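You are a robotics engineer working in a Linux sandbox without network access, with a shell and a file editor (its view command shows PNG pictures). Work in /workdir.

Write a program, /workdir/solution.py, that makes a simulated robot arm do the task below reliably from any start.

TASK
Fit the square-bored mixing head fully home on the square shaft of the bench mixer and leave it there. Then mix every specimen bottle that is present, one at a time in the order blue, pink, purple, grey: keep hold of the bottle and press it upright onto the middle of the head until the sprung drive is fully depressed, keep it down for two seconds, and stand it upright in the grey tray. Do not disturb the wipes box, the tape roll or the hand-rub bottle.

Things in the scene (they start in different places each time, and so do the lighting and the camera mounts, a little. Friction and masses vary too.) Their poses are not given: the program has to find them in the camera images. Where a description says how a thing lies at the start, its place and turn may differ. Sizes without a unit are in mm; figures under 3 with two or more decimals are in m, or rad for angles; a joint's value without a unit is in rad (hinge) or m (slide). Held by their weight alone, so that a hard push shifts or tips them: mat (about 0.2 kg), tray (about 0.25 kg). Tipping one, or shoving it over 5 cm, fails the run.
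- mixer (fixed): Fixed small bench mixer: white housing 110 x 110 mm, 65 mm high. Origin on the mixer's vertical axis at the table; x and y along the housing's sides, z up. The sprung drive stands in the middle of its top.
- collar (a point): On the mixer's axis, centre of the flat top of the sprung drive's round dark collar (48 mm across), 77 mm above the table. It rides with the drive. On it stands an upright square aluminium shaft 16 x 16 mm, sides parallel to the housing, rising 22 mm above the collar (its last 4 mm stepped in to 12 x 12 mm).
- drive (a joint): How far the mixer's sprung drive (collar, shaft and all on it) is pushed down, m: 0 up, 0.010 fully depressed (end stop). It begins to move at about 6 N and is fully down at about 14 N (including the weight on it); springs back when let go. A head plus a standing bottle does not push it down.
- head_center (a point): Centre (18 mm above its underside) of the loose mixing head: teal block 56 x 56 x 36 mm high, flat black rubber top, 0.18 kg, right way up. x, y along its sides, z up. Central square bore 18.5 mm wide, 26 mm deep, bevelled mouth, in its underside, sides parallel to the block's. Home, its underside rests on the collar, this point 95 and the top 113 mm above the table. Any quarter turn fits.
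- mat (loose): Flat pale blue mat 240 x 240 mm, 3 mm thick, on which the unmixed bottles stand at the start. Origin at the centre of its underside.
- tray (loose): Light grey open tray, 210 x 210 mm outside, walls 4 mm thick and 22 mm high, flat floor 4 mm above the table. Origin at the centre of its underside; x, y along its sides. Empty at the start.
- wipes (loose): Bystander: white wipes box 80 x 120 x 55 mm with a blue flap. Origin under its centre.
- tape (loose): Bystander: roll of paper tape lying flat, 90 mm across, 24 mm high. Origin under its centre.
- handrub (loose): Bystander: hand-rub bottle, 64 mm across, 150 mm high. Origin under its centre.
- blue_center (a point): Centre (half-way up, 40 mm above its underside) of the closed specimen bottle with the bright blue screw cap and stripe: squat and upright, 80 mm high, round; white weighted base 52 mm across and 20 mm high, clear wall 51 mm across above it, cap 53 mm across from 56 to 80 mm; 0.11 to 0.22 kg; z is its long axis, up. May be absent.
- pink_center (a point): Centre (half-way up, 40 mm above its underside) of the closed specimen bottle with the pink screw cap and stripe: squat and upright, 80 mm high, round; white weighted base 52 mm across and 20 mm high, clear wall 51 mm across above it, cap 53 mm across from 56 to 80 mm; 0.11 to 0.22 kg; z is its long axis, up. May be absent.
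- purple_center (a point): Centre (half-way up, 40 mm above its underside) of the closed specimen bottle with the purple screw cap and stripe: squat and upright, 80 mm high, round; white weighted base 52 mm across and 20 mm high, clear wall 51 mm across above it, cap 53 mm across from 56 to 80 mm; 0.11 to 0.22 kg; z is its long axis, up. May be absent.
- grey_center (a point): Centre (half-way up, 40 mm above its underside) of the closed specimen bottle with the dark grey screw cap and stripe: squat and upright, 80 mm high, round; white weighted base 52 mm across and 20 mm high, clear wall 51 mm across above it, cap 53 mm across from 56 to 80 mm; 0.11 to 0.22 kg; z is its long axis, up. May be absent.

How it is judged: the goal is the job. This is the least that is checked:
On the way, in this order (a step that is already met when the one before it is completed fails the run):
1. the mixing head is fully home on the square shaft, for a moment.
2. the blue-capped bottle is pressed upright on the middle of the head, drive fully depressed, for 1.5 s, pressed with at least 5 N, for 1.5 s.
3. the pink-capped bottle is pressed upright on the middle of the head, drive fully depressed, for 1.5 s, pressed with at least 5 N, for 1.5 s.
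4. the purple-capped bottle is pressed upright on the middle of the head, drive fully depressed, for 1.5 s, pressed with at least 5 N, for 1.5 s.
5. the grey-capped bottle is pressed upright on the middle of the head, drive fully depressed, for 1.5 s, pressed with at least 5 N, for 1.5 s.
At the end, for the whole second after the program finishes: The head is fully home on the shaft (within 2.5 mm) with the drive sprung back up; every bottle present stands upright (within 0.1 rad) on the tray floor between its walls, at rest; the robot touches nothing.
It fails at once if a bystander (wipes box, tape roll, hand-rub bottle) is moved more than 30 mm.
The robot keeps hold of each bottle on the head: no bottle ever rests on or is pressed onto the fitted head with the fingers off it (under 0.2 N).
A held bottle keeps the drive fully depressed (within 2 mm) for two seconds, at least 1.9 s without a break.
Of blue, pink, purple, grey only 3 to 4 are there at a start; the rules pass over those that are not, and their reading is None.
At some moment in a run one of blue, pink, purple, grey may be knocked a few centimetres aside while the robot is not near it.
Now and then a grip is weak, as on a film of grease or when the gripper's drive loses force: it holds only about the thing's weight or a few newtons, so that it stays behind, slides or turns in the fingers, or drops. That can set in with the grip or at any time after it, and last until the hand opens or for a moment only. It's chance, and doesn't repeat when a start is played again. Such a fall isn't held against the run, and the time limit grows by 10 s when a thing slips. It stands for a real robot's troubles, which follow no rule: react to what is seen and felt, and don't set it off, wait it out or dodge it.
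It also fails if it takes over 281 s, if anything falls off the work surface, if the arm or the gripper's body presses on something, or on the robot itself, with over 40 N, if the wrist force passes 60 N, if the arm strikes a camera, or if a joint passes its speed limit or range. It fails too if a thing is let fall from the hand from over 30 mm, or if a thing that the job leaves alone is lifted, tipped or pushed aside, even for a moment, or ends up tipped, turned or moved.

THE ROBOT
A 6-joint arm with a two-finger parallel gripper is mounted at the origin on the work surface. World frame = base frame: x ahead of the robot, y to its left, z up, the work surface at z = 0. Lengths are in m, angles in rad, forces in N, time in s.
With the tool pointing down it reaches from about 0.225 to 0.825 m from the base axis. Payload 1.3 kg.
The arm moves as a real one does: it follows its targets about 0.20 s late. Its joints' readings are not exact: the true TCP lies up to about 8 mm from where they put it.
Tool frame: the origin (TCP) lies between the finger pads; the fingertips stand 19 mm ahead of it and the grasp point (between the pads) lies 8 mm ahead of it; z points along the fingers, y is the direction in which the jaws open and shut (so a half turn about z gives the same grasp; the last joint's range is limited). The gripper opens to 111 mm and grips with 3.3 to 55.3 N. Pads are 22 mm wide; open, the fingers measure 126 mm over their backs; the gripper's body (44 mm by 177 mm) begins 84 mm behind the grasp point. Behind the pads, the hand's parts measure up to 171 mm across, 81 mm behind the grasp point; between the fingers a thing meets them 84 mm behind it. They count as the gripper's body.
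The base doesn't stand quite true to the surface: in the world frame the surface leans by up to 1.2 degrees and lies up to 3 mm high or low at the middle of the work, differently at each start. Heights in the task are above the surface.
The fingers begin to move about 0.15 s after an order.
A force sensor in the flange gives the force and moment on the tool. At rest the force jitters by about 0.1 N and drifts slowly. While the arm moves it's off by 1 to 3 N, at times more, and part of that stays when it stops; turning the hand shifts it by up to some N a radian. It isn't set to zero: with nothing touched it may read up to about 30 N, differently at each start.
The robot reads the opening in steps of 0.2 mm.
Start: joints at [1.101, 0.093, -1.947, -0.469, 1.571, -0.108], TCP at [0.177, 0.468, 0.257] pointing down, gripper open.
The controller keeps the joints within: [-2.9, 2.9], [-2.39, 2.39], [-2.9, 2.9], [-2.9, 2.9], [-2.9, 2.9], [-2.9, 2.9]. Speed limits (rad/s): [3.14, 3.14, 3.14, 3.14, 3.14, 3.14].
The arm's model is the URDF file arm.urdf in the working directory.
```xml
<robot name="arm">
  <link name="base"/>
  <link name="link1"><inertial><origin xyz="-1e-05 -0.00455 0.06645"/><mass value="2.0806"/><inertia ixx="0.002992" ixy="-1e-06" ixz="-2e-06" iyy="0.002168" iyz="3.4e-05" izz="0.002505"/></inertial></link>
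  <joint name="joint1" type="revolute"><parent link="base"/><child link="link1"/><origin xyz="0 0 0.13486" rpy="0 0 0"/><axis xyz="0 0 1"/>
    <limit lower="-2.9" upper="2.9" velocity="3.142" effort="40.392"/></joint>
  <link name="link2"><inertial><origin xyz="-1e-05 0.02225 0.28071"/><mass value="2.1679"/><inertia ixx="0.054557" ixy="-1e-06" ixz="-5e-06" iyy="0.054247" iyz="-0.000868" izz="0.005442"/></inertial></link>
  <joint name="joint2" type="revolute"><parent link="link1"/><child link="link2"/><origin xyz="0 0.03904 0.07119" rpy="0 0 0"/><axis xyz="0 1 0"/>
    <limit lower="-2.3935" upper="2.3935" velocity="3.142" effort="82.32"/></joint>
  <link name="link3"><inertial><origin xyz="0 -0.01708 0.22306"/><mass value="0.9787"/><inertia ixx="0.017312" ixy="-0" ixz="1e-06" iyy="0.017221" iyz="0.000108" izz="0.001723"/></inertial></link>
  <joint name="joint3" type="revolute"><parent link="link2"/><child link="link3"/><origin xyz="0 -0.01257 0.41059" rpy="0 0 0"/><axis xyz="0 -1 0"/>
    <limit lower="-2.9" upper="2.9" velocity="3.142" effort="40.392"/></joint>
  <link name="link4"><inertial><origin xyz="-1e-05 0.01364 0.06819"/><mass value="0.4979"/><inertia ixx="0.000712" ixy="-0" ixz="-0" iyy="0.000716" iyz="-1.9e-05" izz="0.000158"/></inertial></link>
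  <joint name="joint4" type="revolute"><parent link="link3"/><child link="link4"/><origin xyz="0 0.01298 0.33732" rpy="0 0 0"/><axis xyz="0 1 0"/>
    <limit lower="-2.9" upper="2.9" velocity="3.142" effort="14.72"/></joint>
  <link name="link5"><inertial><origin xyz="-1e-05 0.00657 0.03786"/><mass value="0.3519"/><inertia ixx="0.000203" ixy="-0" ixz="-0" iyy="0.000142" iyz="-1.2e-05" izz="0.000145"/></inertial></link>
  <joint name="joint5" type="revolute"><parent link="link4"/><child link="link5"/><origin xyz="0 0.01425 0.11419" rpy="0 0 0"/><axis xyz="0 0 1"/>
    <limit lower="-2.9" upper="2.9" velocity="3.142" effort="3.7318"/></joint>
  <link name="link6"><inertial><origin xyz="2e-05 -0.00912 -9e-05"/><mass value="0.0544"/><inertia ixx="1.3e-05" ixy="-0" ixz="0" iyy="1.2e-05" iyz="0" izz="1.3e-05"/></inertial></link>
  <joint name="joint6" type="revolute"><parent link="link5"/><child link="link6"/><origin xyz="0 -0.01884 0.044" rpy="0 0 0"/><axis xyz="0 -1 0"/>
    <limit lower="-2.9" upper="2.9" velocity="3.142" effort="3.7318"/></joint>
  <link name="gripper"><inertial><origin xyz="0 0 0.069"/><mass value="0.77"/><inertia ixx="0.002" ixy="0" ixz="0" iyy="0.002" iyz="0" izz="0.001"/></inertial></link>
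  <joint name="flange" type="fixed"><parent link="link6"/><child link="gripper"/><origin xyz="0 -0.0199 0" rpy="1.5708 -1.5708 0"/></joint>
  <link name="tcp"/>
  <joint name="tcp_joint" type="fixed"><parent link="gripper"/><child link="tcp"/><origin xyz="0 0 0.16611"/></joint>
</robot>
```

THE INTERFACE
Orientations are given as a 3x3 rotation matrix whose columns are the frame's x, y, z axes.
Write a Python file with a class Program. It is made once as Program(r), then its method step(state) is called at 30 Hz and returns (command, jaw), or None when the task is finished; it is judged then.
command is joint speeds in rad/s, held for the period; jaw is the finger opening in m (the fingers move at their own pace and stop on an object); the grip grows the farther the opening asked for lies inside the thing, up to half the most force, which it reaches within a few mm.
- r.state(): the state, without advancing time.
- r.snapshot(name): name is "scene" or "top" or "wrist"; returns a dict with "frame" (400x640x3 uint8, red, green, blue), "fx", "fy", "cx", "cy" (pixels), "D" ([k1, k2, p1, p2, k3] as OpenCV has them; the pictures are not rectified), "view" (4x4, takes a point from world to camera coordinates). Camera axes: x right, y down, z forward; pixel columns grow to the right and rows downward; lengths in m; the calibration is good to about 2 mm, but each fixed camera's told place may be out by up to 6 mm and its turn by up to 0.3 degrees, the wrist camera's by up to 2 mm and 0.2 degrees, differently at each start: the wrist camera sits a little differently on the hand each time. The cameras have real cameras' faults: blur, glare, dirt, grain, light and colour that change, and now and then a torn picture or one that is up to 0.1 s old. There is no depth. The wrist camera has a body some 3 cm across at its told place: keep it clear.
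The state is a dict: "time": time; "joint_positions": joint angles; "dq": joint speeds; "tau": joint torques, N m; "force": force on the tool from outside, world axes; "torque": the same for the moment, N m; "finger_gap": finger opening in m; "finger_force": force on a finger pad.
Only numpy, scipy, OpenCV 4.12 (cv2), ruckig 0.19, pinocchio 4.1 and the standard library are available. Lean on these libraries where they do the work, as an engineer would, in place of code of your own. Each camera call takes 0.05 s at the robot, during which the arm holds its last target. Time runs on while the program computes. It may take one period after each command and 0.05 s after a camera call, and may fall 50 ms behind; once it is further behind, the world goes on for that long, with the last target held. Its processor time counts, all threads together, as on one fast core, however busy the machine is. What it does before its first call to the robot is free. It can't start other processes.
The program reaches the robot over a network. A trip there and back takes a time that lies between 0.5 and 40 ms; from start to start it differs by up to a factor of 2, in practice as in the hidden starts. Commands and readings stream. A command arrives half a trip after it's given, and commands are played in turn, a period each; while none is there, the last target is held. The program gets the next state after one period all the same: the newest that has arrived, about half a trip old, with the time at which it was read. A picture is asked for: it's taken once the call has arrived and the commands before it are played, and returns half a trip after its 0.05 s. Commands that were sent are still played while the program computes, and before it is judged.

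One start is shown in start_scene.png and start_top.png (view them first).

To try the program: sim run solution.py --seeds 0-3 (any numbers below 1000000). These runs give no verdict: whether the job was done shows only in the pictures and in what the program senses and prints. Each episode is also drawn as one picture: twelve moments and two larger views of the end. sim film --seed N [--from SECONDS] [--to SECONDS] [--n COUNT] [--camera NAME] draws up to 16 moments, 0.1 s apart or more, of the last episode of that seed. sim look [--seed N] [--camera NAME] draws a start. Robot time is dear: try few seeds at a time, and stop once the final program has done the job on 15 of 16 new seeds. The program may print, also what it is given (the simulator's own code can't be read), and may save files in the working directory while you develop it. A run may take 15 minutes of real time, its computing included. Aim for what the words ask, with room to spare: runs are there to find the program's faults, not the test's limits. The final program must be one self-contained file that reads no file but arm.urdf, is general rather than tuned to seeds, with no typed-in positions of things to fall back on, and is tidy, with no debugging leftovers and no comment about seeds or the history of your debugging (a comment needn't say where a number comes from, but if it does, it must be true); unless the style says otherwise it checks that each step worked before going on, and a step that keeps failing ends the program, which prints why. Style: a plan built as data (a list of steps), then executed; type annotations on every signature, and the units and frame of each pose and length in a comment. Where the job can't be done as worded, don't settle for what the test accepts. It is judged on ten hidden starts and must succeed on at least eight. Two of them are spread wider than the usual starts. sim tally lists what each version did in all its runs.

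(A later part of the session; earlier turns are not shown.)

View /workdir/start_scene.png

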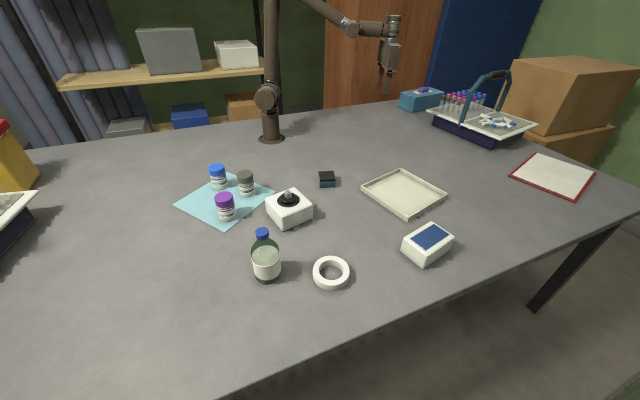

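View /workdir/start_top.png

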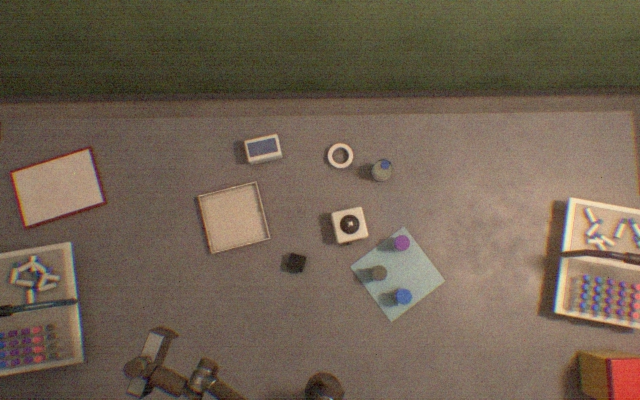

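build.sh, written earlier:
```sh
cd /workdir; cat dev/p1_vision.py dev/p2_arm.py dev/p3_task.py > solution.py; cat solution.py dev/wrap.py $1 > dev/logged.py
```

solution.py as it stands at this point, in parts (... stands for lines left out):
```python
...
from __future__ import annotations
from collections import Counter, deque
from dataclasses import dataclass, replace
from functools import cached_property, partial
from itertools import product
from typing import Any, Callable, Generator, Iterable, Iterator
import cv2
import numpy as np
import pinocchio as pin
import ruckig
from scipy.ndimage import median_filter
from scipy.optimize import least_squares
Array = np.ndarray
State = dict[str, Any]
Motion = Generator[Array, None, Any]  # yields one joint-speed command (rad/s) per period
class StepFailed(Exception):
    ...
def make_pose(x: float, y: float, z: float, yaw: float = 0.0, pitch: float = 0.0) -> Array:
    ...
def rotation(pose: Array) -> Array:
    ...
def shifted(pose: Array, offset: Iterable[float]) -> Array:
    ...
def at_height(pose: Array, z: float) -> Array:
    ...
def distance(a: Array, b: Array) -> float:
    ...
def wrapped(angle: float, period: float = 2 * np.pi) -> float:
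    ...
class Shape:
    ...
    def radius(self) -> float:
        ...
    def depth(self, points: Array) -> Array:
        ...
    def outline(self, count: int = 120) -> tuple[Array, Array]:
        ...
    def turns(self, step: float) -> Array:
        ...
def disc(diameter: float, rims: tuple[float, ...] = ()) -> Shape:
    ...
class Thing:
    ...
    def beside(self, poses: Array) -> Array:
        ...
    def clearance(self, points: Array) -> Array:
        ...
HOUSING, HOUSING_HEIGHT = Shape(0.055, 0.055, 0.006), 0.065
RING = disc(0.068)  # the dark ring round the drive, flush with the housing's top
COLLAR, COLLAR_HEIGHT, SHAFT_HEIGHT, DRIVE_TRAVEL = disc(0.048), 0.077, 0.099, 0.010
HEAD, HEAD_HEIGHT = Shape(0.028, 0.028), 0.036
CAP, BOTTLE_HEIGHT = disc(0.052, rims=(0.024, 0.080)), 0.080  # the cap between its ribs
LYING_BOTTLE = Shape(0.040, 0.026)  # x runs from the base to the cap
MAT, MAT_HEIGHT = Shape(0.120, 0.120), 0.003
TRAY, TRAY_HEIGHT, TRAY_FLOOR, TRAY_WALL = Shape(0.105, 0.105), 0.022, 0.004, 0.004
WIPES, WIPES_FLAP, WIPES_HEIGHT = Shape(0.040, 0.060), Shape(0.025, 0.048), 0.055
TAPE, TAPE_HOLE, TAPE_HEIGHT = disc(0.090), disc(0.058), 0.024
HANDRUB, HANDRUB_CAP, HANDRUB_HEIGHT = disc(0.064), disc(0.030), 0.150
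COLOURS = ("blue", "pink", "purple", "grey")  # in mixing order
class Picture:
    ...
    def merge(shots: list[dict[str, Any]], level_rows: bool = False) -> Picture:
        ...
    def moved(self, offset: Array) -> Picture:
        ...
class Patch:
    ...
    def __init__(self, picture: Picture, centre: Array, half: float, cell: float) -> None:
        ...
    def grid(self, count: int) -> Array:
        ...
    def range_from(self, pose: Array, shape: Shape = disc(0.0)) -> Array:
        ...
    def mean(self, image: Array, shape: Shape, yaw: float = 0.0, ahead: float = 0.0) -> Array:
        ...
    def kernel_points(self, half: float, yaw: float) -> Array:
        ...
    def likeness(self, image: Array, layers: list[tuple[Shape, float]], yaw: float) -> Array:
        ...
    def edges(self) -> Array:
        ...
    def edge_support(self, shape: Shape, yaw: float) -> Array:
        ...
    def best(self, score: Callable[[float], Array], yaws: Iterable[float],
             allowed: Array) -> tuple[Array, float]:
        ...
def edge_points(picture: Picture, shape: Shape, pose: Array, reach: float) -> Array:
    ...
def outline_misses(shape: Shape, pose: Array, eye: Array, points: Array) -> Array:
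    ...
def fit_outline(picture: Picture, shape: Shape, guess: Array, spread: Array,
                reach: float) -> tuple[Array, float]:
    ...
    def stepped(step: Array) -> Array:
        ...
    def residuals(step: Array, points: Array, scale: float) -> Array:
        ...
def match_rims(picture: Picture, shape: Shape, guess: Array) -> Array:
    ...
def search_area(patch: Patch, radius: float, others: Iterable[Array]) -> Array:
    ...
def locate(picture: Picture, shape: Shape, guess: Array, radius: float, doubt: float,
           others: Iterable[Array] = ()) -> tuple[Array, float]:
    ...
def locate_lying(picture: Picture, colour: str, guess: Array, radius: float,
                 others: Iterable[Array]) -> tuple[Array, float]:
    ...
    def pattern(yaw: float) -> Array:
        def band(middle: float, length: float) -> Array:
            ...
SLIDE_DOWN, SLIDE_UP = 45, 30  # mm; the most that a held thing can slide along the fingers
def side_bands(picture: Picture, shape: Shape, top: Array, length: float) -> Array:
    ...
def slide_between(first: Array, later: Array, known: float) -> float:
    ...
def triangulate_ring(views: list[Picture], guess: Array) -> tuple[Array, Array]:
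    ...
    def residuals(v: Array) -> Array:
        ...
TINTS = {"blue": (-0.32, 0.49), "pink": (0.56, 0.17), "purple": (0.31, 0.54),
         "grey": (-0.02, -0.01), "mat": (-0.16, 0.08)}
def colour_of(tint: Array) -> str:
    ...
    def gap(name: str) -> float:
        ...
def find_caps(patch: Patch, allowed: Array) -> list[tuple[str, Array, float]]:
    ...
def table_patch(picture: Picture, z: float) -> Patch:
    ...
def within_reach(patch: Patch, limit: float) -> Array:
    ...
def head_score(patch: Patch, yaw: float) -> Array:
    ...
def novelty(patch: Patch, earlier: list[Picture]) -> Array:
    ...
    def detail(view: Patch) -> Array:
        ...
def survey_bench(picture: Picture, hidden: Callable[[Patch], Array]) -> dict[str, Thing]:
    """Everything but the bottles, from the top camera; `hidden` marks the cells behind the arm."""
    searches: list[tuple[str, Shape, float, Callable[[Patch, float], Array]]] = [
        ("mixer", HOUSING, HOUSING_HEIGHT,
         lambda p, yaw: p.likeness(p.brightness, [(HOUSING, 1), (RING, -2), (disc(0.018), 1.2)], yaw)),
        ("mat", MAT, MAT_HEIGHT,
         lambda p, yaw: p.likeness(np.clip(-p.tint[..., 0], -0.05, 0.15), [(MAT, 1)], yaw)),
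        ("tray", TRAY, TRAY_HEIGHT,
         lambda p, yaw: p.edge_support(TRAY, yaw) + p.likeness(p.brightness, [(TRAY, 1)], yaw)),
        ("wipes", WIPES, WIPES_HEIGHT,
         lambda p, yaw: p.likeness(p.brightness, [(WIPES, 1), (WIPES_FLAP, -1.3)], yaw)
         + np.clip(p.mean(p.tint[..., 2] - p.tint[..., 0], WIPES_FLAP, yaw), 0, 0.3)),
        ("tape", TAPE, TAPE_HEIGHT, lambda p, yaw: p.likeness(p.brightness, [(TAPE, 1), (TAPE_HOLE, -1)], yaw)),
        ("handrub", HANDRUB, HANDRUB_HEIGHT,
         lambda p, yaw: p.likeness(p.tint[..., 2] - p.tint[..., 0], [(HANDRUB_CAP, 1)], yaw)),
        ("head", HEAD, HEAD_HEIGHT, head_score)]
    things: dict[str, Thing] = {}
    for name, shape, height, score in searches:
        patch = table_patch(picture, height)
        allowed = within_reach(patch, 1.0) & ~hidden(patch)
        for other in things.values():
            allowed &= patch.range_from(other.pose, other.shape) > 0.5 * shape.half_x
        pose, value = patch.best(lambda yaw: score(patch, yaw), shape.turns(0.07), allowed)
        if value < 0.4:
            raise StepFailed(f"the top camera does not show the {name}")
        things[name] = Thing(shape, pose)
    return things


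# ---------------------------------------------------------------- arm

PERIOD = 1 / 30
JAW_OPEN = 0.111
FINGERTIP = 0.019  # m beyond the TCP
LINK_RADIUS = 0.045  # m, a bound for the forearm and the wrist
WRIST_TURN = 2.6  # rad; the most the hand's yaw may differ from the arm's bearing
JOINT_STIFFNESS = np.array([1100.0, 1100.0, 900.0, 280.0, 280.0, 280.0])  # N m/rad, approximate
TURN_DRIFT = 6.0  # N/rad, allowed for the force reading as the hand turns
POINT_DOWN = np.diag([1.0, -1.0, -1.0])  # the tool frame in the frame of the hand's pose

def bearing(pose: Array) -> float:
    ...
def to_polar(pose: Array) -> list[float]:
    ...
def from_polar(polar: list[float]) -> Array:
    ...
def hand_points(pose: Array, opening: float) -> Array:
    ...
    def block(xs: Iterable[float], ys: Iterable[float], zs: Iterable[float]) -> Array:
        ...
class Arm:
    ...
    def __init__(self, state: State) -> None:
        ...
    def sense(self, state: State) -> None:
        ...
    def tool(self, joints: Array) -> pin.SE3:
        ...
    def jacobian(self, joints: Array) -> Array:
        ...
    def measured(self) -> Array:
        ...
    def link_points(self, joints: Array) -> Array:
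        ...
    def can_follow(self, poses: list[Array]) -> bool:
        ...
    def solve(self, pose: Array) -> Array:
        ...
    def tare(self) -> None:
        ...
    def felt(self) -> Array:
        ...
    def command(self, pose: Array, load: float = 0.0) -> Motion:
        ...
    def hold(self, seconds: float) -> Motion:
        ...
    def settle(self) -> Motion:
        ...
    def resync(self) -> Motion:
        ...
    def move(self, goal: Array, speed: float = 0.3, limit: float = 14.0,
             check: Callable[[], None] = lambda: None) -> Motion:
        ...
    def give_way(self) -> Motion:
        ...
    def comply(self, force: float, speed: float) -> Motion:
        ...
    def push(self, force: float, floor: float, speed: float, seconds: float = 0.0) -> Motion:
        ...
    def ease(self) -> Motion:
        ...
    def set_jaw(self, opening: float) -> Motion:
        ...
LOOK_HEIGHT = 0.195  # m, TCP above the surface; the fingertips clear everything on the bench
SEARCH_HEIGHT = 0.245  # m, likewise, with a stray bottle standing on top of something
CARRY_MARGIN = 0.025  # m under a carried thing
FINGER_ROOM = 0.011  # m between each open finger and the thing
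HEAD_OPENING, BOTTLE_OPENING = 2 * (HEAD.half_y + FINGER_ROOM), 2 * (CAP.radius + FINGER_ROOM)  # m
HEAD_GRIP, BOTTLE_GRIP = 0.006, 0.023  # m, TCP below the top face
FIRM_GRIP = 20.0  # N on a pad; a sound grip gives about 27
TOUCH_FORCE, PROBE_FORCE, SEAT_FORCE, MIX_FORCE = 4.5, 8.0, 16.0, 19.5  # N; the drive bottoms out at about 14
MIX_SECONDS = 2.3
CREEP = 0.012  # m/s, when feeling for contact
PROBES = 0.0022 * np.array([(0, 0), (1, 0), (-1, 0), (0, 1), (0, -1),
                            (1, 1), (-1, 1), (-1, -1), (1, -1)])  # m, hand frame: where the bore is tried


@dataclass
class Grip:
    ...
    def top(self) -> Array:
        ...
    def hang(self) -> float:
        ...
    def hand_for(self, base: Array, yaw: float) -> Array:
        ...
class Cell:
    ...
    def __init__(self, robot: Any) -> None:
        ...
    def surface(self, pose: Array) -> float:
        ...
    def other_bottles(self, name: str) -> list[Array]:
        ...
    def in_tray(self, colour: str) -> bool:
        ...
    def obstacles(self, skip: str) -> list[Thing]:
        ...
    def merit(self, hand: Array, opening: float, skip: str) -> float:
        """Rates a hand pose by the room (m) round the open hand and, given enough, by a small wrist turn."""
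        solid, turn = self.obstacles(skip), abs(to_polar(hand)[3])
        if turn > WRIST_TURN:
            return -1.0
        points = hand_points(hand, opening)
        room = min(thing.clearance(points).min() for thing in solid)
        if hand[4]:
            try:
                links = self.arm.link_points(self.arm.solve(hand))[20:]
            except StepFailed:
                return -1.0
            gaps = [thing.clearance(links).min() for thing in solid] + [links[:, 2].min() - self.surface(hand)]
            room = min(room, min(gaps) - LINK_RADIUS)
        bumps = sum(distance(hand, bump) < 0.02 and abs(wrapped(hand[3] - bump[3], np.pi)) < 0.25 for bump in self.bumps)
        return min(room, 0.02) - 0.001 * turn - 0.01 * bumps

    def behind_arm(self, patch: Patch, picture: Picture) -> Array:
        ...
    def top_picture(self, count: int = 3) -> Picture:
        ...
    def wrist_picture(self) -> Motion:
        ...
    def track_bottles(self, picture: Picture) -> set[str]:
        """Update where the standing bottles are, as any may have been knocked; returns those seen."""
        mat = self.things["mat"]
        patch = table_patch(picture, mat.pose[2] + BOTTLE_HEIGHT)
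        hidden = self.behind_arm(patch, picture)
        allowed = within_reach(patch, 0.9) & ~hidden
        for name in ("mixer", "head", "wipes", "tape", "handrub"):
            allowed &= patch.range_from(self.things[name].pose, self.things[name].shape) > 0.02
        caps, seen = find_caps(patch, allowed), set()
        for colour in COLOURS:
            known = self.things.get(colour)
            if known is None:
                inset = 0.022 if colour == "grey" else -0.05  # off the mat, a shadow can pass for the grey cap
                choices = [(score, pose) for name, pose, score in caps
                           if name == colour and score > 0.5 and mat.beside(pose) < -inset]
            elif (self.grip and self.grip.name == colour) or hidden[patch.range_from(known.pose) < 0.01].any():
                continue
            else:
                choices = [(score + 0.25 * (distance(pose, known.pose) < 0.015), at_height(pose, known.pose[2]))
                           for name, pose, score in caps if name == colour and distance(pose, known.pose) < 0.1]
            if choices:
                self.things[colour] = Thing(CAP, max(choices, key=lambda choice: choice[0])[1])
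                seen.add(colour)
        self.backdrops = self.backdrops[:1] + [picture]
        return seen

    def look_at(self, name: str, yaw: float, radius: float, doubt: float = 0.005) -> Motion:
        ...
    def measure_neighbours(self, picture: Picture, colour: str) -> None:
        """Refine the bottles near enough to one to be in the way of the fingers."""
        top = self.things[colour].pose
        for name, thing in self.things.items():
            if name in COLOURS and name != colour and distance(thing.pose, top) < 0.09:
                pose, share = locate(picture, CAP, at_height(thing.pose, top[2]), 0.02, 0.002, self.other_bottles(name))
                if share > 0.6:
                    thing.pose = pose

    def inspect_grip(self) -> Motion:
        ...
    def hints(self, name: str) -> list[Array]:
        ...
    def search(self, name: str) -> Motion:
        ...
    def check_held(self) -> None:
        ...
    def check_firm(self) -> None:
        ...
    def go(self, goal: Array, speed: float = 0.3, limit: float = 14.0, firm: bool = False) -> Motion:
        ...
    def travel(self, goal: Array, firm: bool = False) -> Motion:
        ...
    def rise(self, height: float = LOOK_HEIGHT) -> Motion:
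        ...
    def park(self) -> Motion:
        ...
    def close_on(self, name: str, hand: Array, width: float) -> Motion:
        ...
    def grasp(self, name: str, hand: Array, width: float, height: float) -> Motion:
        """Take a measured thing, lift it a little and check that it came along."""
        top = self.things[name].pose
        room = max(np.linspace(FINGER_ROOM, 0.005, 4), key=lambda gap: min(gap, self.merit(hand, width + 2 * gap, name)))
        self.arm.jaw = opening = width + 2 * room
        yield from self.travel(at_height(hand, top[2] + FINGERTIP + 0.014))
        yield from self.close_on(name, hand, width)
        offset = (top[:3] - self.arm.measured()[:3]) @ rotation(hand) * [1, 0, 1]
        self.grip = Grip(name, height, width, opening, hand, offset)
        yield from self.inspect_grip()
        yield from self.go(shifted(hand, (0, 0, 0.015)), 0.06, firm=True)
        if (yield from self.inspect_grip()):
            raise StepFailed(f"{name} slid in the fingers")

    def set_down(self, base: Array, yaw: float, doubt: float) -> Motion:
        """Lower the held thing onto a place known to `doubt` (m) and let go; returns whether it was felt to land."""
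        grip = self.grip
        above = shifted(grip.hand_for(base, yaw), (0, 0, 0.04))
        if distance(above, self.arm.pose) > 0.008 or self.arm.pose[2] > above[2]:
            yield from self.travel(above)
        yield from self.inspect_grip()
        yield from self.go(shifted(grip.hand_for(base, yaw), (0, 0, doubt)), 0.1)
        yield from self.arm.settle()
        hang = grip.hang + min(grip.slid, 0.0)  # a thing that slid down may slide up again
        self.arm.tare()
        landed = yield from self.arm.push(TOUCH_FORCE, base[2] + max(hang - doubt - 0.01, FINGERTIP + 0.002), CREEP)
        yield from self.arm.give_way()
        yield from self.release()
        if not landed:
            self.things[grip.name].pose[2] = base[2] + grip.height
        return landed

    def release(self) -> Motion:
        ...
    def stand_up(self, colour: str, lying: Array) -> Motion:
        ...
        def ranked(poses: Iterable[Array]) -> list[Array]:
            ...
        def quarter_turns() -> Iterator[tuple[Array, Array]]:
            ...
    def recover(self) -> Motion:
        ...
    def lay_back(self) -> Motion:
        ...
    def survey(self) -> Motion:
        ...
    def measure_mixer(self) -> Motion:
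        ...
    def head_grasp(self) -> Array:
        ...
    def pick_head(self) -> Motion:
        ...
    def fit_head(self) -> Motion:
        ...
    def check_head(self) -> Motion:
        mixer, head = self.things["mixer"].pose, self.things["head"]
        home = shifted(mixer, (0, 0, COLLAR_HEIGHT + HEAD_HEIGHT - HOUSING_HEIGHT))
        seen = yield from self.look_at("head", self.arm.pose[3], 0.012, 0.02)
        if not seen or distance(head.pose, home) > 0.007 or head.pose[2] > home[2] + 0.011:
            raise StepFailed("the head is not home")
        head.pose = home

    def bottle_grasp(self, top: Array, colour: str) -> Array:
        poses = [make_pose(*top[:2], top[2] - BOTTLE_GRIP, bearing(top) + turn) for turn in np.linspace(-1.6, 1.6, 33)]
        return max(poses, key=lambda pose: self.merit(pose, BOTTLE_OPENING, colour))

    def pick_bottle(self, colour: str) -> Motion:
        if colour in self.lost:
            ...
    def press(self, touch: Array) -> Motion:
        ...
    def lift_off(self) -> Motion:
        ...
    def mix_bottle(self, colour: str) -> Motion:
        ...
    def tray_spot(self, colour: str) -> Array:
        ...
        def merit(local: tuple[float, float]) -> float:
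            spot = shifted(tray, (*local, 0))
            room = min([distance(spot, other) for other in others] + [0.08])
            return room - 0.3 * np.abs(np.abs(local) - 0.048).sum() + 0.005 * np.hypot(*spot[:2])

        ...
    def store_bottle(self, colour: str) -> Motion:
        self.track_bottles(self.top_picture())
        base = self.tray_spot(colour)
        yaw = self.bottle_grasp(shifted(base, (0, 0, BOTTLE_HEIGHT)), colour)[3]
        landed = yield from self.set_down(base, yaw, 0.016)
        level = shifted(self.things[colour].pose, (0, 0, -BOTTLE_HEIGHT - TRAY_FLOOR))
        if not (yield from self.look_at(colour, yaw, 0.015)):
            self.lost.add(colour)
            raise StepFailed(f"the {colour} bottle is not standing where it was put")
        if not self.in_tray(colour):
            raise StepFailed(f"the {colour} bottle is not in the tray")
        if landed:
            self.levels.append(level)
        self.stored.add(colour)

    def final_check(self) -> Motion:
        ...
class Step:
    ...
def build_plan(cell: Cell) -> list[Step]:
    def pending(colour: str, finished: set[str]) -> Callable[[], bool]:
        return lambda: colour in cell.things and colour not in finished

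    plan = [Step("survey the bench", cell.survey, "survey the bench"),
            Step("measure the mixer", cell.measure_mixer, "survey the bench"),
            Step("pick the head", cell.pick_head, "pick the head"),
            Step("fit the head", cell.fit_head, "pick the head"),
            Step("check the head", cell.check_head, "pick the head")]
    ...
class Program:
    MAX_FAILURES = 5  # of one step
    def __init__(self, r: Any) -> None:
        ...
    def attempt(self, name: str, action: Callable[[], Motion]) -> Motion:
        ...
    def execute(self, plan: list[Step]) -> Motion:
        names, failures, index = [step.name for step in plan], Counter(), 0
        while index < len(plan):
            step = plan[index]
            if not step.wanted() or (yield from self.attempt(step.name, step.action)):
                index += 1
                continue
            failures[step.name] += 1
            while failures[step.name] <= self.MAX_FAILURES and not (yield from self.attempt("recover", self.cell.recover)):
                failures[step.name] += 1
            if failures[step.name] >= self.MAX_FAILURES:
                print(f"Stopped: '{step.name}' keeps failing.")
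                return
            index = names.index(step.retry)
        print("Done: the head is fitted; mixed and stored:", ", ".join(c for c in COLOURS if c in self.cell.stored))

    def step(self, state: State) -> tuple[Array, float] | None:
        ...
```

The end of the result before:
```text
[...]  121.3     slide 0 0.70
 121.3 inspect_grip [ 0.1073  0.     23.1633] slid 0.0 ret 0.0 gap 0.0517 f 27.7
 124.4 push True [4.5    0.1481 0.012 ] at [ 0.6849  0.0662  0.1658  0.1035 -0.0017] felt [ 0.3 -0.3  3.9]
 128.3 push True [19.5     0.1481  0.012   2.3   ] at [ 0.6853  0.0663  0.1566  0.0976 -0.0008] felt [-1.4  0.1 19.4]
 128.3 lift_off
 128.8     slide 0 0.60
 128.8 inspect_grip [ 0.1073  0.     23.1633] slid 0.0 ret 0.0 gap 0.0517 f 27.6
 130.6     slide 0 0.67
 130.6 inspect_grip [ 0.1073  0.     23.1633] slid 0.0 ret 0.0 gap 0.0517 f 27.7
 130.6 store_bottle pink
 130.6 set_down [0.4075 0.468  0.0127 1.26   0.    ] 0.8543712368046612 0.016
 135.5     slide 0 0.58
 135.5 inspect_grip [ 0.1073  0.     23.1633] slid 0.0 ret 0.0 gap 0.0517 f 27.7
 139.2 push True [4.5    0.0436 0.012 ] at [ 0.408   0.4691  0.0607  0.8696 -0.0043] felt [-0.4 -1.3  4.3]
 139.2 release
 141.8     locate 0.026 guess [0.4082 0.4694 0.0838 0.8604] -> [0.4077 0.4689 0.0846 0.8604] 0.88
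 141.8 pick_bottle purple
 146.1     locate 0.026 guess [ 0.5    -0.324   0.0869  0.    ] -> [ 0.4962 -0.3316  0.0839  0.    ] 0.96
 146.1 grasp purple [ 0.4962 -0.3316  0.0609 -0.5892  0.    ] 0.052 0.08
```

```bash
cd /workdir && cat dev/t4.py; sim --help 2>&1 | head -30
```

```text
import sys; sys.path.insert(0,'.')
from solution import *
import pickle,glob,time
cv2.setNumThreads(1)
ref=pickle.load(open(sorted(glob.glob('data/p0*'))[1],'rb'))['top'][0]; out=[]
class R:
    def state(s): return dict(time=0,joint_positions=np.array([1.101, 0.093, -1.947, -0.469, 1.571, -0.108]),force=np.zeros(3),finger_gap=.111)
    def snapshot(s,n): return dict(ref,frame=im[...,::-1].copy())
a,b=int(sys.argv[1]),int(sys.argv[2])
for s in range(a,b):
    im=cv2.imread(f'data/look/top_{s}.png'); c=Cell(R()); t=time.process_time()
    try: list(c.survey())
    except StepFailed as e: print(s,e)
    if s==a: print(time.process_time()-t)
    V=ref['view']; K=Picture.merge([ref]).intrinsics
    for k,th in c.things.items():
        P=th.pose[:3]+th.shape.outline(40)[0]@rotation(th.pose)[:,:2].T; q=(P@V[:3,:3].T+V[:3,3])@K.T
        cv2.polylines(im,[(q[:,:2]/q[:,2:]).round().astype('i4')],True,dict(mixer=(0,0,255),head=(0,255,255),blue=(255,255,0),pink=(255,255,255),purple=(255,0,255),grey=(0,128,255)).get(k,(0,255,0)))
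    out.append(im[100:380,130:510])
cv2.imwrite('m.png',np.vstack([np.hstack(out[i:i+5]) for i in range(0,len(out),5)]))
usage: sim [-h] {run,look,film,tally} ...

positional arguments:
  {run,look,film,tally}

options:
  -h, --help            show this help message and exit
```

```bash
cd /workdir && cat > dev/e6.py <<'E'
exec(open('dev/ed.py').read())
sub(T,'''and let go; returns whether it was felt to land."""''','''and let go.

        Returns whether the landing measured the height of the place: it was felt, and nothing slid.
        """''')
sub(T,'''        if not landed:
            self.things[grip.name].pose[2] = base[2] + grip.height
        return landed
''','''        if landed and not grip.slid:
            return True
        self.things[grip.name].pose[2] = base[2] + grip.height
        return False
''')
sub(T,"landed = yield from self.set_down(base","measured = yield from self.set_down(base")
sub(T,"        if landed:\n            self.levels","        if measured:\n            self.levels")
E
python3 dev/e6.py; sh dev/build.sh
cat > dev/t10.py <<'E'
exec(open('dev/t4.py').read().split('a,b=int')[0])
import solution
np.set_printoptions(precision=2,suppress=True,linewidth=200)
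D={};Sc={}
ob=Patch.best
for s in range(10,50):
    im=cv2.imread(f'data/look/top_{s}.png'); c=Cell(R()); vals=[]
    def b(self,*a):
        o=ob(self,*a); vals.append(o[1]); return o
    Patch.best=b
    list(c.survey())
    for k,v in zip(c.things,vals[:7]): Sc.setdefault(k,[]).append(v)
    for k,t in c.things.items(): D.setdefault(k if k not in COLOURS else 'bottle',[]).append([t.pose[0],abs(t.pose[1]),np.hypot(*t.pose[:2])])
for k,v in D.items(): print(k,np.min(v,0),np.max(v,0),np.sort(Sc.get(k,[0]))[:4])
E
python3 dev/t10.py
```

```text
mixer [0.53 0.   0.53] [0.73 0.15 0.73] [0.73 0.76 0.77 0.78]
mat [0.37 0.18 0.47] [0.57 0.43 0.68] [0.56 0.57 0.58 0.59]
tray [0.35 0.18 0.44] [0.62 0.46 0.72] [1.2  1.3  1.47 1.48]
wipes [0.75 0.17 0.77] [0.88 0.28 0.91] [0.77 0.85 0.88 0.9 ]
tape [0.76 0.   0.77] [0.87 0.08 0.87] [0.46 0.57 0.65 0.66]
handrub [0.68 0.18 0.72] [0.81 0.34 0.88] [0.89 0.89 0.9  0.9 ]
head [0.4  0.   0.42] [0.6  0.17 0.6 ] [1.   1.01 1.07 1.08]
bottle [0.31 0.08 0.42] [0.62 0.51 0.73] [0]
```

```bash
cd /workdir && cat > dev/e7.py <<'E'
exec(open('dev/ed.py').read())
sub(V,'''        if value < 0.4:
            raise StepFailed(f"the top camera does not show the {name}")
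        things[name] = Thing(shape, pose)
''','''        if value >= 0.4:
            things[name] = Thing(shape, pose)
        elif name != "tape":  # pale enough to vanish in glare, and lower than anything is carried
            raise StepFailed(f"the top camera does not show the {name}")
''')
sub(T,'''        for name in ("mixer", "head", "wipes", "tape", "handrub"):
            allowed &= patch.range_from(self.things[name].pose, self.things[name].shape) > 0.02
''','''        for name, thing in self.things.items():
            if name not in (*COLOURS, "mat", "tray"):
                allowed &= patch.range_from(thing.pose, thing.shape) > 0.02
''')
sub(T,'''            return room - 0.3 * np.abs(np.abs(local) - 0.048).sum() + 0.005 * np.hypot(*spot[:2])''',
'''            radius = np.hypot(*spot[:2])
            return room - 0.3 * np.abs(np.abs(local) - 0.048).sum() + 0.005 * radius - 2 * max(radius - REACH, 0)''')
sub(A,"JAW_OPEN = 0.111\n","JAW_OPEN = 0.111  # m\nREACH = 0.825  # m from the base axis, fingers down\n")
sub(A,"PERIOD = 1 / 30\n","PERIOD = 1 / 30  # s\n")
sub(T,'''    def bottle_grasp(''','''    def count_bottles(self) -> Motion:
        """A second look from above, for any bottle that the arm hid at the survey."""
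        yield from self.arm.hold(0.1)
        self.track_bottles(self.top_picture(5))

    def bottle_grasp(''')
sub(T,'''cell.check_head, "pick the head")]''','''cell.check_head, "pick the head"),
            Step("count the bottles", cell.count_bottles, "count the bottles")]''')
sub(T,'''        room = max(np.linspace(FINGER_ROOM, 0.005, 4), key=lambda gap: min(gap, self.merit(hand, width + 2 * gap, name)))
''','''        room = max(np.linspace(FINGER_ROOM, 0.005, 4),  # m; less where a neighbour stands close
                   key=lambda gap: min(gap, self.merit(hand, width + 2 * gap, name)))
''')
sub(T,'''        bumps = sum(distance(hand, bump) < 0.02 and abs(wrapped(hand[3] - bump[3], np.pi)) < 0.25 for bump in self.bumps)
''','''        bumps = sum(distance(hand, bump) < 0.02 and abs(wrapped(hand[3] - bump[3], np.pi)) < 0.25
                    for bump in self.bumps)
''')
sub(T,'''            while failures[step.name] <= self.MAX_FAILURES and not (yield from self.attempt("recover", self.cell.recover)):
                failures[step.name] += 1
''','''            while not (yield from self.attempt("recover", self.cell.recover)):
                failures[step.name] += 1
                if failures[step.name] > self.MAX_FAILURES:
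                    break
''')
sub(T,'"""Rates a hand pose by the room (m) round the open hand and, given enough, by a small wrist turn."""',
 '''"""Rates a hand pose by the room (m) round the hand at an opening (m), ignoring the thing named `skip`.

        Given room enough, a small wrist turn is better; a pose that was blocked before is worse.
        """''')
sub(T,"MIX_SECONDS = 2.3\n","MIX_SECONDS = 2.3  # s at the mixing force\n")
E
python3 dev/e7.py; sh dev/build.sh; awk 'length>120{print FILENAME": "FNR}' solution.py; python3 -m pyflakes solution.py 2>&1 | head; python3 - <<'E'
import ast,re
s=open('/workdir/solution.py').read(); t=ast.parse(s)
for n in ast.walk(t):
    if isinstance(n,ast.FunctionDef):
        if n.returns is None or any(a.annotation is None and a.arg!='self' for a in n.args.args): print('unannotated',n.name)
names={n.name for n in ast.walk(t) if isinstance(n,(ast.FunctionDef,ast.ClassDef))}|{n.id for n in ast.walk(t) if isinstance(n,ast.Name) and isinstance(n.ctx,ast.Store)}|{a.asname or a.name for n in ast.walk(t) if isinstance(n,(ast.Import,ast.ImportFrom)) for a in n.names}
print([n for n in names if len(re.findall(r'\b'+n+r'\b',s))<2]); print(len(s.splitlines()))
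E
sed -n '/^# -* the job/,$p' solution.py | head -420
```

```text
['annotations', 'Program']
1343
# ---------------------------------------------------------------- the job

LOOK_HEIGHT = 0.195  # m, TCP above the surface; the fingertips clear everything on the bench
SEARCH_HEIGHT = 0.245  # m, likewise, with a stray bottle standing on top of something
CARRY_MARGIN = 0.025  # m under a carried thing
FINGER_ROOM = 0.011  # m between each open finger and the thing
HEAD_OPENING, BOTTLE_OPENING = 2 * (HEAD.half_y + FINGER_ROOM), 2 * (CAP.radius + FINGER_ROOM)  # m
HEAD_GRIP, BOTTLE_GRIP = 0.006, 0.023  # m, TCP below the top face
FIRM_GRIP = 20.0  # N on a pad; a sound grip gives about 27
TOUCH_FORCE, PROBE_FORCE, SEAT_FORCE, MIX_FORCE = 4.5, 8.0, 16.0, 19.5  # N; the drive bottoms out at about 14
MIX_SECONDS = 2.3  # s at the mixing force
CREEP = 0.012  # m/s, when feeling for contact
PROBES = 0.0022 * np.array([(0, 0), (1, 0), (-1, 0), (0, 1), (0, -1),
                            (1, 1), (-1, 1), (-1, -1), (1, -1)])  # m, hand frame: where the bore is tried


@dataclass
class Grip:
    """A thing in the hand; `offset` (m) is the centre of its top face, as taken, in the hand's pose frame."""
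    name: str
    height: float  # m
    width: float  # m, between the jaws
    opening: float  # m, of the jaws when they let go
    origin: Array  # the hand's pose when it was picked up
    offset: Array
    bands: Array | None = None  # its side as the wrist camera saw it before it was lifted
    slid: float = 0.0  # m, up the fingers since then

    @property
    def top(self) -> Array:
        """The centre of its top face in the hand's pose frame, m."""
        return self.offset + [0, 0, self.slid]

    @property
    def hang(self) -> float:
        """From the TCP down to the thing's underside, m."""
        return self.height - self.top[2]

    def hand_for(self, base: Array, yaw: float) -> Array:
        """The hand pose at a yaw that puts the centre of the thing's underside at `base`."""
        return shifted(make_pose(*base[:3], yaw), (-self.offset[0], 0, self.hang))


class Cell:
    """The robot, what it knows of the bench, and the skills that the plan's steps are made of."""

    def __init__(self, robot: Any) -> None:
        self.robot = robot
        self.arm = Arm(robot.state())
        self.things: dict[str, Thing] = {}
        self.levels = [make_pose(0, 0, 0)]  # points measured on the surface
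        self.top_error = np.zeros(3)  # of the top camera's told place; m, world axes
        self.wrist_error = np.zeros(2)  # of the wrist camera's told place; m, camera x and y
        self.backdrops: list[Picture] = []  # the first and the latest top picture
        self.bumps: list[Array] = []  # hand poses that the open fingers could not get down to
        self.surveyed = False
        self.grip: Grip | None = None
        self.lost: set[str] = set()
        self.mixed: set[str] = set()
        self.stored: set[str] = set()

    # ---- what is known

    def surface(self, pose: Array) -> float:
        """Height (m) of the surface at the nearest place where it was measured."""
        return float(min(reversed(self.levels), key=lambda level: distance(level, pose))[2])

    def other_bottles(self, name: str) -> list[Array]:
        return [thing.pose for key, thing in self.things.items() if key in COLOURS and key != name]

    def in_tray(self, colour: str) -> bool:
        return self.things["tray"].beside(self.things[colour].pose) < -0.02

    def obstacles(self, skip: str) -> list[Thing]:
        solid = [thing for name, thing in self.things.items() if name not in (skip, "mat", "tray")]
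        mixer, tray = self.things["mixer"].pose, self.things["tray"].pose
        solid.append(Thing(COLLAR, shifted(mixer, (0, 0, SHAFT_HEIGHT - HOUSING_HEIGHT))))
        for side in range(4):
            wall = shifted(tray + [0, 0, 0, side * np.pi / 2, 0], (TRAY.half_x - TRAY_WALL / 2, 0, 0))
            solid.append(Thing(Shape(TRAY_WALL / 2, TRAY.half_y), wall))
        return solid

    def merit(self, hand: Array, opening: float, skip: str) -> float:
        """Rates a hand pose by the room (m) round the hand at an opening (m), ignoring the thing named `skip`.

        Given room enough, a small wrist turn is better; a pose that was blocked before is worse.
        """
        solid, turn = self.obstacles(skip), abs(to_polar(hand)[3])
        if turn > WRIST_TURN:
            return -1.0
        points = hand_points(hand, opening)
        room = min(thing.clearance(points).min() for thing in solid)
        if hand[4]:
            try:
                links = self.arm.link_points(self.arm.solve(hand))[20:]
            except StepFailed:
                return -1.0
            gaps = [thing.clearance(links).min() for thing in solid] + [links[:, 2].min() - self.surface(hand)]
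            room = min(room, min(gaps) - LINK_RADIUS)
        bumps = sum(distance(hand, bump) < 0.02 and abs(wrapped(hand[3] - bump[3], np.pi)) < 0.25
                    for bump in self.bumps)
        return min(room, 0.02) - 0.001 * turn - 0.01 * bumps

    def behind_arm(self, patch: Patch, picture: Picture) -> Array:
        """The patch's cells that the arm hides in a picture just taken."""
        eye = picture.frame[:3, 3]
        points = np.vstack([self.arm.link_points(self.arm.state["joint_positions"]),
                            hand_points(self.arm.measured(), self.arm.jaw)])
        scale = (patch.centre[2] - eye[2]) / (points[:, 2:] - eye[2])
        cells = ((eye + (points - eye) * scale)[:, :2] - patch.centre[:2]) / patch.cell + patch.count
        mask = np.zeros(patch.brightness.shape, np.uint8)
        for row, column in cells:
            cv2.circle(mask, (round(column), round(row)), round(0.06 / patch.cell), 1, -1)
        return mask > 0

    # ---- looking

    def top_picture(self, count: int = 3) -> Picture:
        shots = [self.robot.snapshot("top") for _ in range(count)]
        return Picture.merge(shots, level_rows=True).moved(self.top_error)

    def wrist_picture(self) -> Motion:
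        yield from self.arm.settle()
        picture = Picture.merge([self.robot.snapshot("wrist") for _ in range(3)])
        return picture.moved(picture.frame[:3, :2] @ self.wrist_error)

    def track_bottles(self, picture: Picture) -> set[str]:
        """Update where the standing bottles are, as any may have been knocked; returns those seen."""
        mat = self.things["mat"]
        patch = table_patch(picture, mat.pose[2] + BOTTLE_HEIGHT)
        hidden = self.behind_arm(patch, picture)
        allowed = within_reach(patch, 0.9) & ~hidden
        for name, thing in self.things.items():
            if name not in (*COLOURS, "mat", "tray"):
                allowed &= patch.range_from(thing.pose, thing.shape) > 0.02
        caps, seen = find_caps(patch, allowed), set()
        for colour in COLOURS:
            known = self.things.get(colour)
            if known is None:
                inset = 0.022 if colour == "grey" else -0.05  # off the mat, a shadow can pass for the grey cap
                choices = [(score, pose) for name, pose, score in caps
                           if name == colour and score > 0.5 and mat.beside(pose) < -inset]
            elif (self.grip and self.grip.name == colour) or hidden[patch.range_from(known.pose) < 0.01].any():
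                continue
            else:
                choices = [(score + 0.25 * (distance(pose, known.pose) < 0.015), at_height(pose, known.pose[2]))
                           for name, pose, score in caps if name == colour and distance(pose, known.pose) < 0.1]
            if choices:
                self.things[colour] = Thing(CAP, max(choices, key=lambda choice: choice[0])[1])
                seen.add(colour)
        self.backdrops = self.backdrops[:1] + [picture]
        return seen

    def look_at(self, name: str, yaw: float, radius: float, doubt: float = 0.005) -> Motion:
        """Measure a standing thing from above with the wrist camera; returns whether it was there."""
        thing = self.things[name]
        z = max(self.surface(thing.pose) + LOOK_HEIGHT, thing.pose[2] + 0.07)
        yield from self.travel(make_pose(*thing.pose[:2], z, yaw))
        picture = yield from self.wrist_picture()
        pose, share = locate(picture, thing.shape, thing.pose, radius, doubt, self.other_bottles(name))
        if share < 0.5:
            return False
        thing.pose = pose
        if name in COLOURS:
            self.measure_neighbours(picture, name)
        return True

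    def measure_neighbours(self, picture: Picture, colour: str) -> None:
        """Refine the bottles near enough to one to be in the way of the fingers."""
        top = self.things[colour].pose
        for name, thing in self.things.items():
            if name in COLOURS and name != colour and distance(thing.pose, top) < 0.09:
                pose, share = locate(picture, CAP, at_height(thing.pose, top[2]), 0.02, 0.002, self.other_bottles(name))
                if share > 0.6:
                    thing.pose = pose

    def inspect_grip(self) -> Motion:
        """Look at the held thing; returns how far (m) it has slid up in the fingers since the last look."""
        picture = yield from self.wrist_picture()
        self.check_held()
        grip, hand = self.grip, self.arm.measured()
        bands = side_bands(picture, self.things[grip.name].shape, shifted(hand, grip.offset), 0.75 * grip.height)
        if grip.bands is None:
            grip.bands = bands
        before, grip.slid = grip.slid, slide_between(grip.bands, bands, grip.slid)
        return grip.slid - before

    def hints(self, name: str) -> list[Array]:
        """Places where a lost thing may be, from the top camera, likeliest first."""
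        picture, last = self.top_picture(5), self.things[name].pose
        patch = table_patch(picture, self.surface(last) + 0.05)
        allowed = within_reach(patch, 0.85) & ~self.behind_arm(patch, picture)
        for key, thing in self.things.items():
            if key in (*COLOURS, "handrub") and key != name:
                allowed &= patch.range_from(thing.pose, thing.shape) > 0.02
        change = novelty(patch, self.backdrops) / (1 + (patch.range_from(last) / 0.4) ** 2)
        places = []
        for _ in range(2):
            places.append(patch.best(lambda _: change, (0.0,), allowed)[0])
            allowed &= patch.range_from(places[-1]) > 0.07
        return [places[0], last, places[1]]

    def search(self, name: str) -> Motion:
        """Find a thing that is not where it was thought to be; a toppled bottle is stood up."""
        yield from self.park()
        thing, others = self.things[name], self.other_bottles(name)
        height = HEAD_HEIGHT if name == "head" else BOTTLE_HEIGHT
        for hint in self.hints(name):
            floor = self.surface(hint) + 0.002
            yield from self.go(make_pose(*hint[:2], floor + SEARCH_HEIGHT, bearing(hint)))
            picture = yield from self.wrist_picture()
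            supports = [floor] + [self.things[key].pose[2] for key in ("mixer", "head", "wipes")
                                  if key != name and self.things[key].beside(hint) < 0.025]
            if name == "head" and self.things["mixer"].beside(hint) < 0:
                supports.append(floor + COLLAR_HEIGHT)
            pose, share = max((locate(picture, thing.shape, at_height(hint, z + height), 0.05, 0.005, others)
                               for z in supports), key=lambda found: found[1])
            if share < 0.75 and name != "head":
                lying, score = locate_lying(picture, name, at_height(hint, floor + CAP.radius), 0.07, others)
                if score > max(0.7, share + 0.15):
                    yield from self.go(make_pose(*lying[:2], floor + LOOK_HEIGHT, bearing(lying)))
                    lying, _ = locate_lying((yield from self.wrist_picture()), name, lying, 0.03, others)
                    pose, share = (yield from self.stand_up(name, lying)), 1.0
            if share >= 0.55:
                thing.pose = pose
                self.lost.discard(name)
                return
        raise StepFailed(f"{name} was not found again")

    # ---- handling

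    def check_held(self) -> None:
        if self.grip and self.arm.state["finger_gap"] < self.grip.width - 0.01:
            name, self.grip = self.grip.name, None
            self.things[name].pose[:2] = self.arm.measured()[:2]
            self.lost.add(name)
            raise StepFailed(f"{name} slipped out of the fingers")

    def check_firm(self) -> None:
        self.check_held()
        if self.arm.state["finger_force"] < FIRM_GRIP and self.arm.state["finger_gap"] > self.grip.width - 0.002:
            raise StepFailed(f"the grip on {self.grip.name} has gone weak")

    def go(self, goal: Array, speed: float = 0.3, limit: float = 14.0, firm: bool = False) -> Motion:
        yield from self.arm.move(goal, speed, limit, self.check_firm if firm else self.check_held)

    def travel(self, goal: Array, firm: bool = False) -> Motion:
        """Up, across above everything near the way, and down to the goal; `firm` demands a sound grip."""
        start, skip = self.arm.pose, self.grip.name if self.grip else ""
        if distance(start, goal) > 0.008 or abs(wrapped(start[3] - goal[3])) > 0.1:
            way = np.array([from_polar(polar) for polar in np.linspace(to_polar(start), to_polar(goal), 40)])
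            tops = [thing.pose[2] for thing in self.obstacles(skip) if thing.beside(way).min() < 0.065]
            hang = self.grip.hang if self.grip else FINGERTIP
            z = max(max(tops, default=self.surface(goal)) + hang + CARRY_MARGIN, goal[2])
            if start[2] < z - 0.005:
                yield from self.go(at_height(start, z), 0.2, firm=firm)
            yield from self.go(at_height(goal, z), firm=firm)
        yield from self.go(goal, 0.12, firm=firm)

    def rise(self, height: float = LOOK_HEIGHT) -> Motion:
        pose = self.arm.pose
        yield from self.go(at_height(pose, max(pose[2], self.surface(pose) + height)), 0.2, 25.0)
        self.arm.jaw = JAW_OPEN

    def park(self) -> Motion:
        """Swing the empty hand out of the top camera's way."""
        yield from self.rise(SEARCH_HEIGHT)
        yield from self.go(from_polar([0.33, np.copysign(1.35, self.arm.pose[1]), self.arm.pose[2], 0.0, 0.0]))
        yield from self.arm.settle()

    def close_on(self, name: str, hand: Array, width: float) -> Motion:
        """From just above a thing, lower the open fingers round it and close them."""
        yield from self.arm.settle()
        try:
            yield from self.go(hand, 0.04, 7.0)
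        except StepFailed:
            self.bumps.append(hand)
            raise
        yield from self.arm.settle()
        yield from self.arm.set_jaw(width - 0.02)
        if abs(self.arm.state["finger_gap"] - width) > 0.005:
            self.lost.add(name)
            raise StepFailed(f"the fingers did not close on {name}")

    def grasp(self, name: str, hand: Array, width: float, height: float) -> Motion:
        """Take a measured thing, lift it a little and check that it came along."""
        top = self.things[name].pose
        room = max(np.linspace(FINGER_ROOM, 0.005, 4),  # m; less where a neighbour stands close
                   key=lambda gap: min(gap, self.merit(hand, width + 2 * gap, name)))
        self.arm.jaw = opening = width + 2 * room
        yield from self.travel(at_height(hand, top[2] + FINGERTIP + 0.014))
        yield from self.close_on(name, hand, width)
        offset = (top[:3] - self.arm.measured()[:3]) @ rotation(hand) * [1, 0, 1]
        self.grip = Grip(name, height, width, opening, hand, offset)
        yield from self.inspect_grip()
        yield from self.go(shifted(hand, (0, 0, 0.015)), 0.06, firm=True)
        if (yield from self.inspect_grip()):
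            raise StepFailed(f"{name} slid in the fingers")

    def set_down(self, base: Array, yaw: float, doubt: float) -> Motion:
        """Lower the held thing onto a place known to `doubt` (m) and let go.

        Returns whether the landing measured the height of the place: it was felt, and nothing slid.
        """
        grip = self.grip
        above = shifted(grip.hand_for(base, yaw), (0, 0, 0.04))
        if distance(above, self.arm.pose) > 0.008 or self.arm.pose[2] > above[2]:
            yield from self.travel(above)
        yield from self.inspect_grip()
        yield from self.go(shifted(grip.hand_for(base, yaw), (0, 0, doubt)), 0.1)
        yield from self.arm.settle()
        hang = grip.hang + min(grip.slid, 0.0)  # a thing that slid down may slide up again
        self.arm.tare()
        landed = yield from self.arm.push(TOUCH_FORCE, base[2] + max(hang - doubt - 0.01, FINGERTIP + 0.002), CREEP)
        yield from self.arm.give_way()
        yield from self.release()
        if landed and not grip.slid:
            return True
        self.things[grip.name].pose[2] = base[2] + grip.height
        return False

    def release(self) -> Motion:
        yield from self.arm.hold(0.2)
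        self.check_held()
        grip, self.grip = self.grip, None
        self.things[grip.name].pose = shifted(self.arm.measured() * [1, 1, 1, 1, 0], grip.top)
        yield from self.arm.set_jaw(grip.opening)
        yield from self.rise()

    def stand_up(self, colour: str, lying: Array) -> Motion:
        """Turn a lying bottle upright with a slanted grasp; returns the pose of its cap where it now stands."""
        width, along, setback = 2 * CAP.radius, 0.052, 0.006  # the grasp: m from the base and from the axis
        point, mat = shifted(lying, (along - BOTTLE_HEIGHT / 2, 0, 0)), self.things["mat"].pose
        z = self.surface(lying) + LOOK_HEIGHT + 0.03
        spots = [spot for spot in (shifted(mat, (x, y, 0)) for x, y in product((-0.07, 0, 0.07), repeat=2))
                 if all(distance(spot, other) > 0.07 for other in self.other_bottles(colour))]

        def ranked(poses: Iterable[Array]) -> list[Array]:
            rated = [(self.merit(pose, BOTTLE_OPENING, colour) - 0.004 * abs(abs(pose[4]) - np.pi / 4), pose)
                     for pose in (shifted(pose, (0, 0, setback)) for pose in poses)]
            return [pose for merit, pose in sorted(rated, key=lambda item: -item[0]) if merit > -0.006]

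        def quarter_turns() -> Iterator[tuple[Array, Array]]:
            for take in ranked(make_pose(*point[:3], lying[3] + np.pi * (side < 0), side * lean)
                               for side in (1, -1) for lean in (0.3, 0.55, 0.8)):
                pitch = take[4] - np.copysign(np.pi / 2, take[4])
                for put in ranked(make_pose(*spot[:2], spot[2] + along, bearing(spot) + turn, pitch)
                                  for spot in spots for turn in np.linspace(-2.4, 2.4, 9)):
                    if self.arm.can_follow([self.arm.pose, at_height(take, z), at_height(put, z)]):
                        yield take, put

        take, put = next(quarter_turns(), (None, None))
        if take is None:
            raise StepFailed(f"there is no room to stand the {colour} bottle up")
        self.arm.jaw = BOTTLE_OPENING
        yield from self.go(at_height(take, z), 0.25, 25.0)
        yield from self.go(at_height(take, take[2] + 0.06), 0.15)
        yield from self.close_on(colour, take, width)
        self.grip = Grip(colour, BOTTLE_HEIGHT, width, BOTTLE_OPENING, take, np.zeros(3))
        yield from self.go(at_height(take, z), 0.12)
        yield from self.go(at_height(put, z), 0.25, 25.0)
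        yield from self.go(at_height(put, put[2] + 0.025), 0.12)
        yield from self.arm.settle()
        self.arm.tare()
        yield from self.arm.push(TOUCH_FORCE, put[2] - 0.02, CREEP)
        yield from self.arm.give_way()
        self.check_held()
        self.grip = None
        top = make_pose(*shifted(put, (0, 0, -setback))[:2], mat[2] + BOTTLE_HEIGHT)
        self.things[colour].pose = top
        yield from self.arm.set_jaw(BOTTLE_OPENING)
        yield from self.rise(SEARCH_HEIGHT)
        yield from self.go(self.arm.pose * [1, 1, 1, 1, 0], 0.3, 25.0)
        return top

    def recover(self) -> Motion:
        """After a failed step: put back whatever is still held, and get the open hand clear."""
        grip = self.grip
        if grip and grip.origin[4]:
            yield from self.lay_back()
        elif grip:
            yield from self.set_down(self.things[grip.name].pose - [0, 0, grip.height, 0, 0], grip.origin[3], 0.008)
            return
        if self.arm.jaw < 2 * HEAD.half_y:
            yield from self.arm.set_jaw(HEAD_OPENING)
        yield from self.rise()

    def lay_back(self) -> Motion:
        """Lay a bottle that was being stood up back where it lay."""
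        take, z = self.grip.origin, self.surface(self.arm.pose) + LOOK_HEIGHT + 0.03
        for goal in (at_height(self.arm.pose, z), at_height(take, z), at_height(take, take[2] + 0.004)):
            yield from self.go(goal, 0.12, 25.0)
        yield from self.arm.settle()
        self.grip = None

    # ---- the plan's steps

    def survey(self) -> Motion:
        """Find everything with the top camera; a second try has the hand out of the way."""
        yield from self.park() if self.surveyed else self.arm.hold(0.3)
        self.surveyed = True
        self.top_error, self.wrist_error, self.backdrops = np.zeros(3), np.zeros(2), []
        picture = self.top_picture(5)
        self.things = survey_bench(picture, lambda patch: self.behind_arm(patch, picture))
        if len(self.track_bottles(picture)) < 3:
            raise StepFailed("the top camera shows fewer than three bottles")

    def measure_mixer(self) -> Motion:
        """Fix the mixer with the wrist camera, and correct both cameras' told places by it."""
        rough, views = self.things["mixer"].pose, []
        for turn, step in ((np.pi / 2, 0.0), (-np.pi / 2, 0.0), (-np.pi / 2, -0.05)):
            yield from self.travel(shifted(make_pose(*rough[:2], LOOK_HEIGHT, bearing(rough) + turn), (0, step, 0)))
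            if not views:
                yield from self.arm.resync()
            views.append((yield from self.wrist_picture()))
        mixer, self.wrist_error = triangulate_ring(views, rough)
        self.top_error = mixer[:3] - rough[:3]
        self.backdrops = [picture.moved(self.top_error) for picture in self.backdrops]
        for thing in self.things.values():
            thing.pose = thing.pose + np.r_[self.top_error, 0, 0]
```

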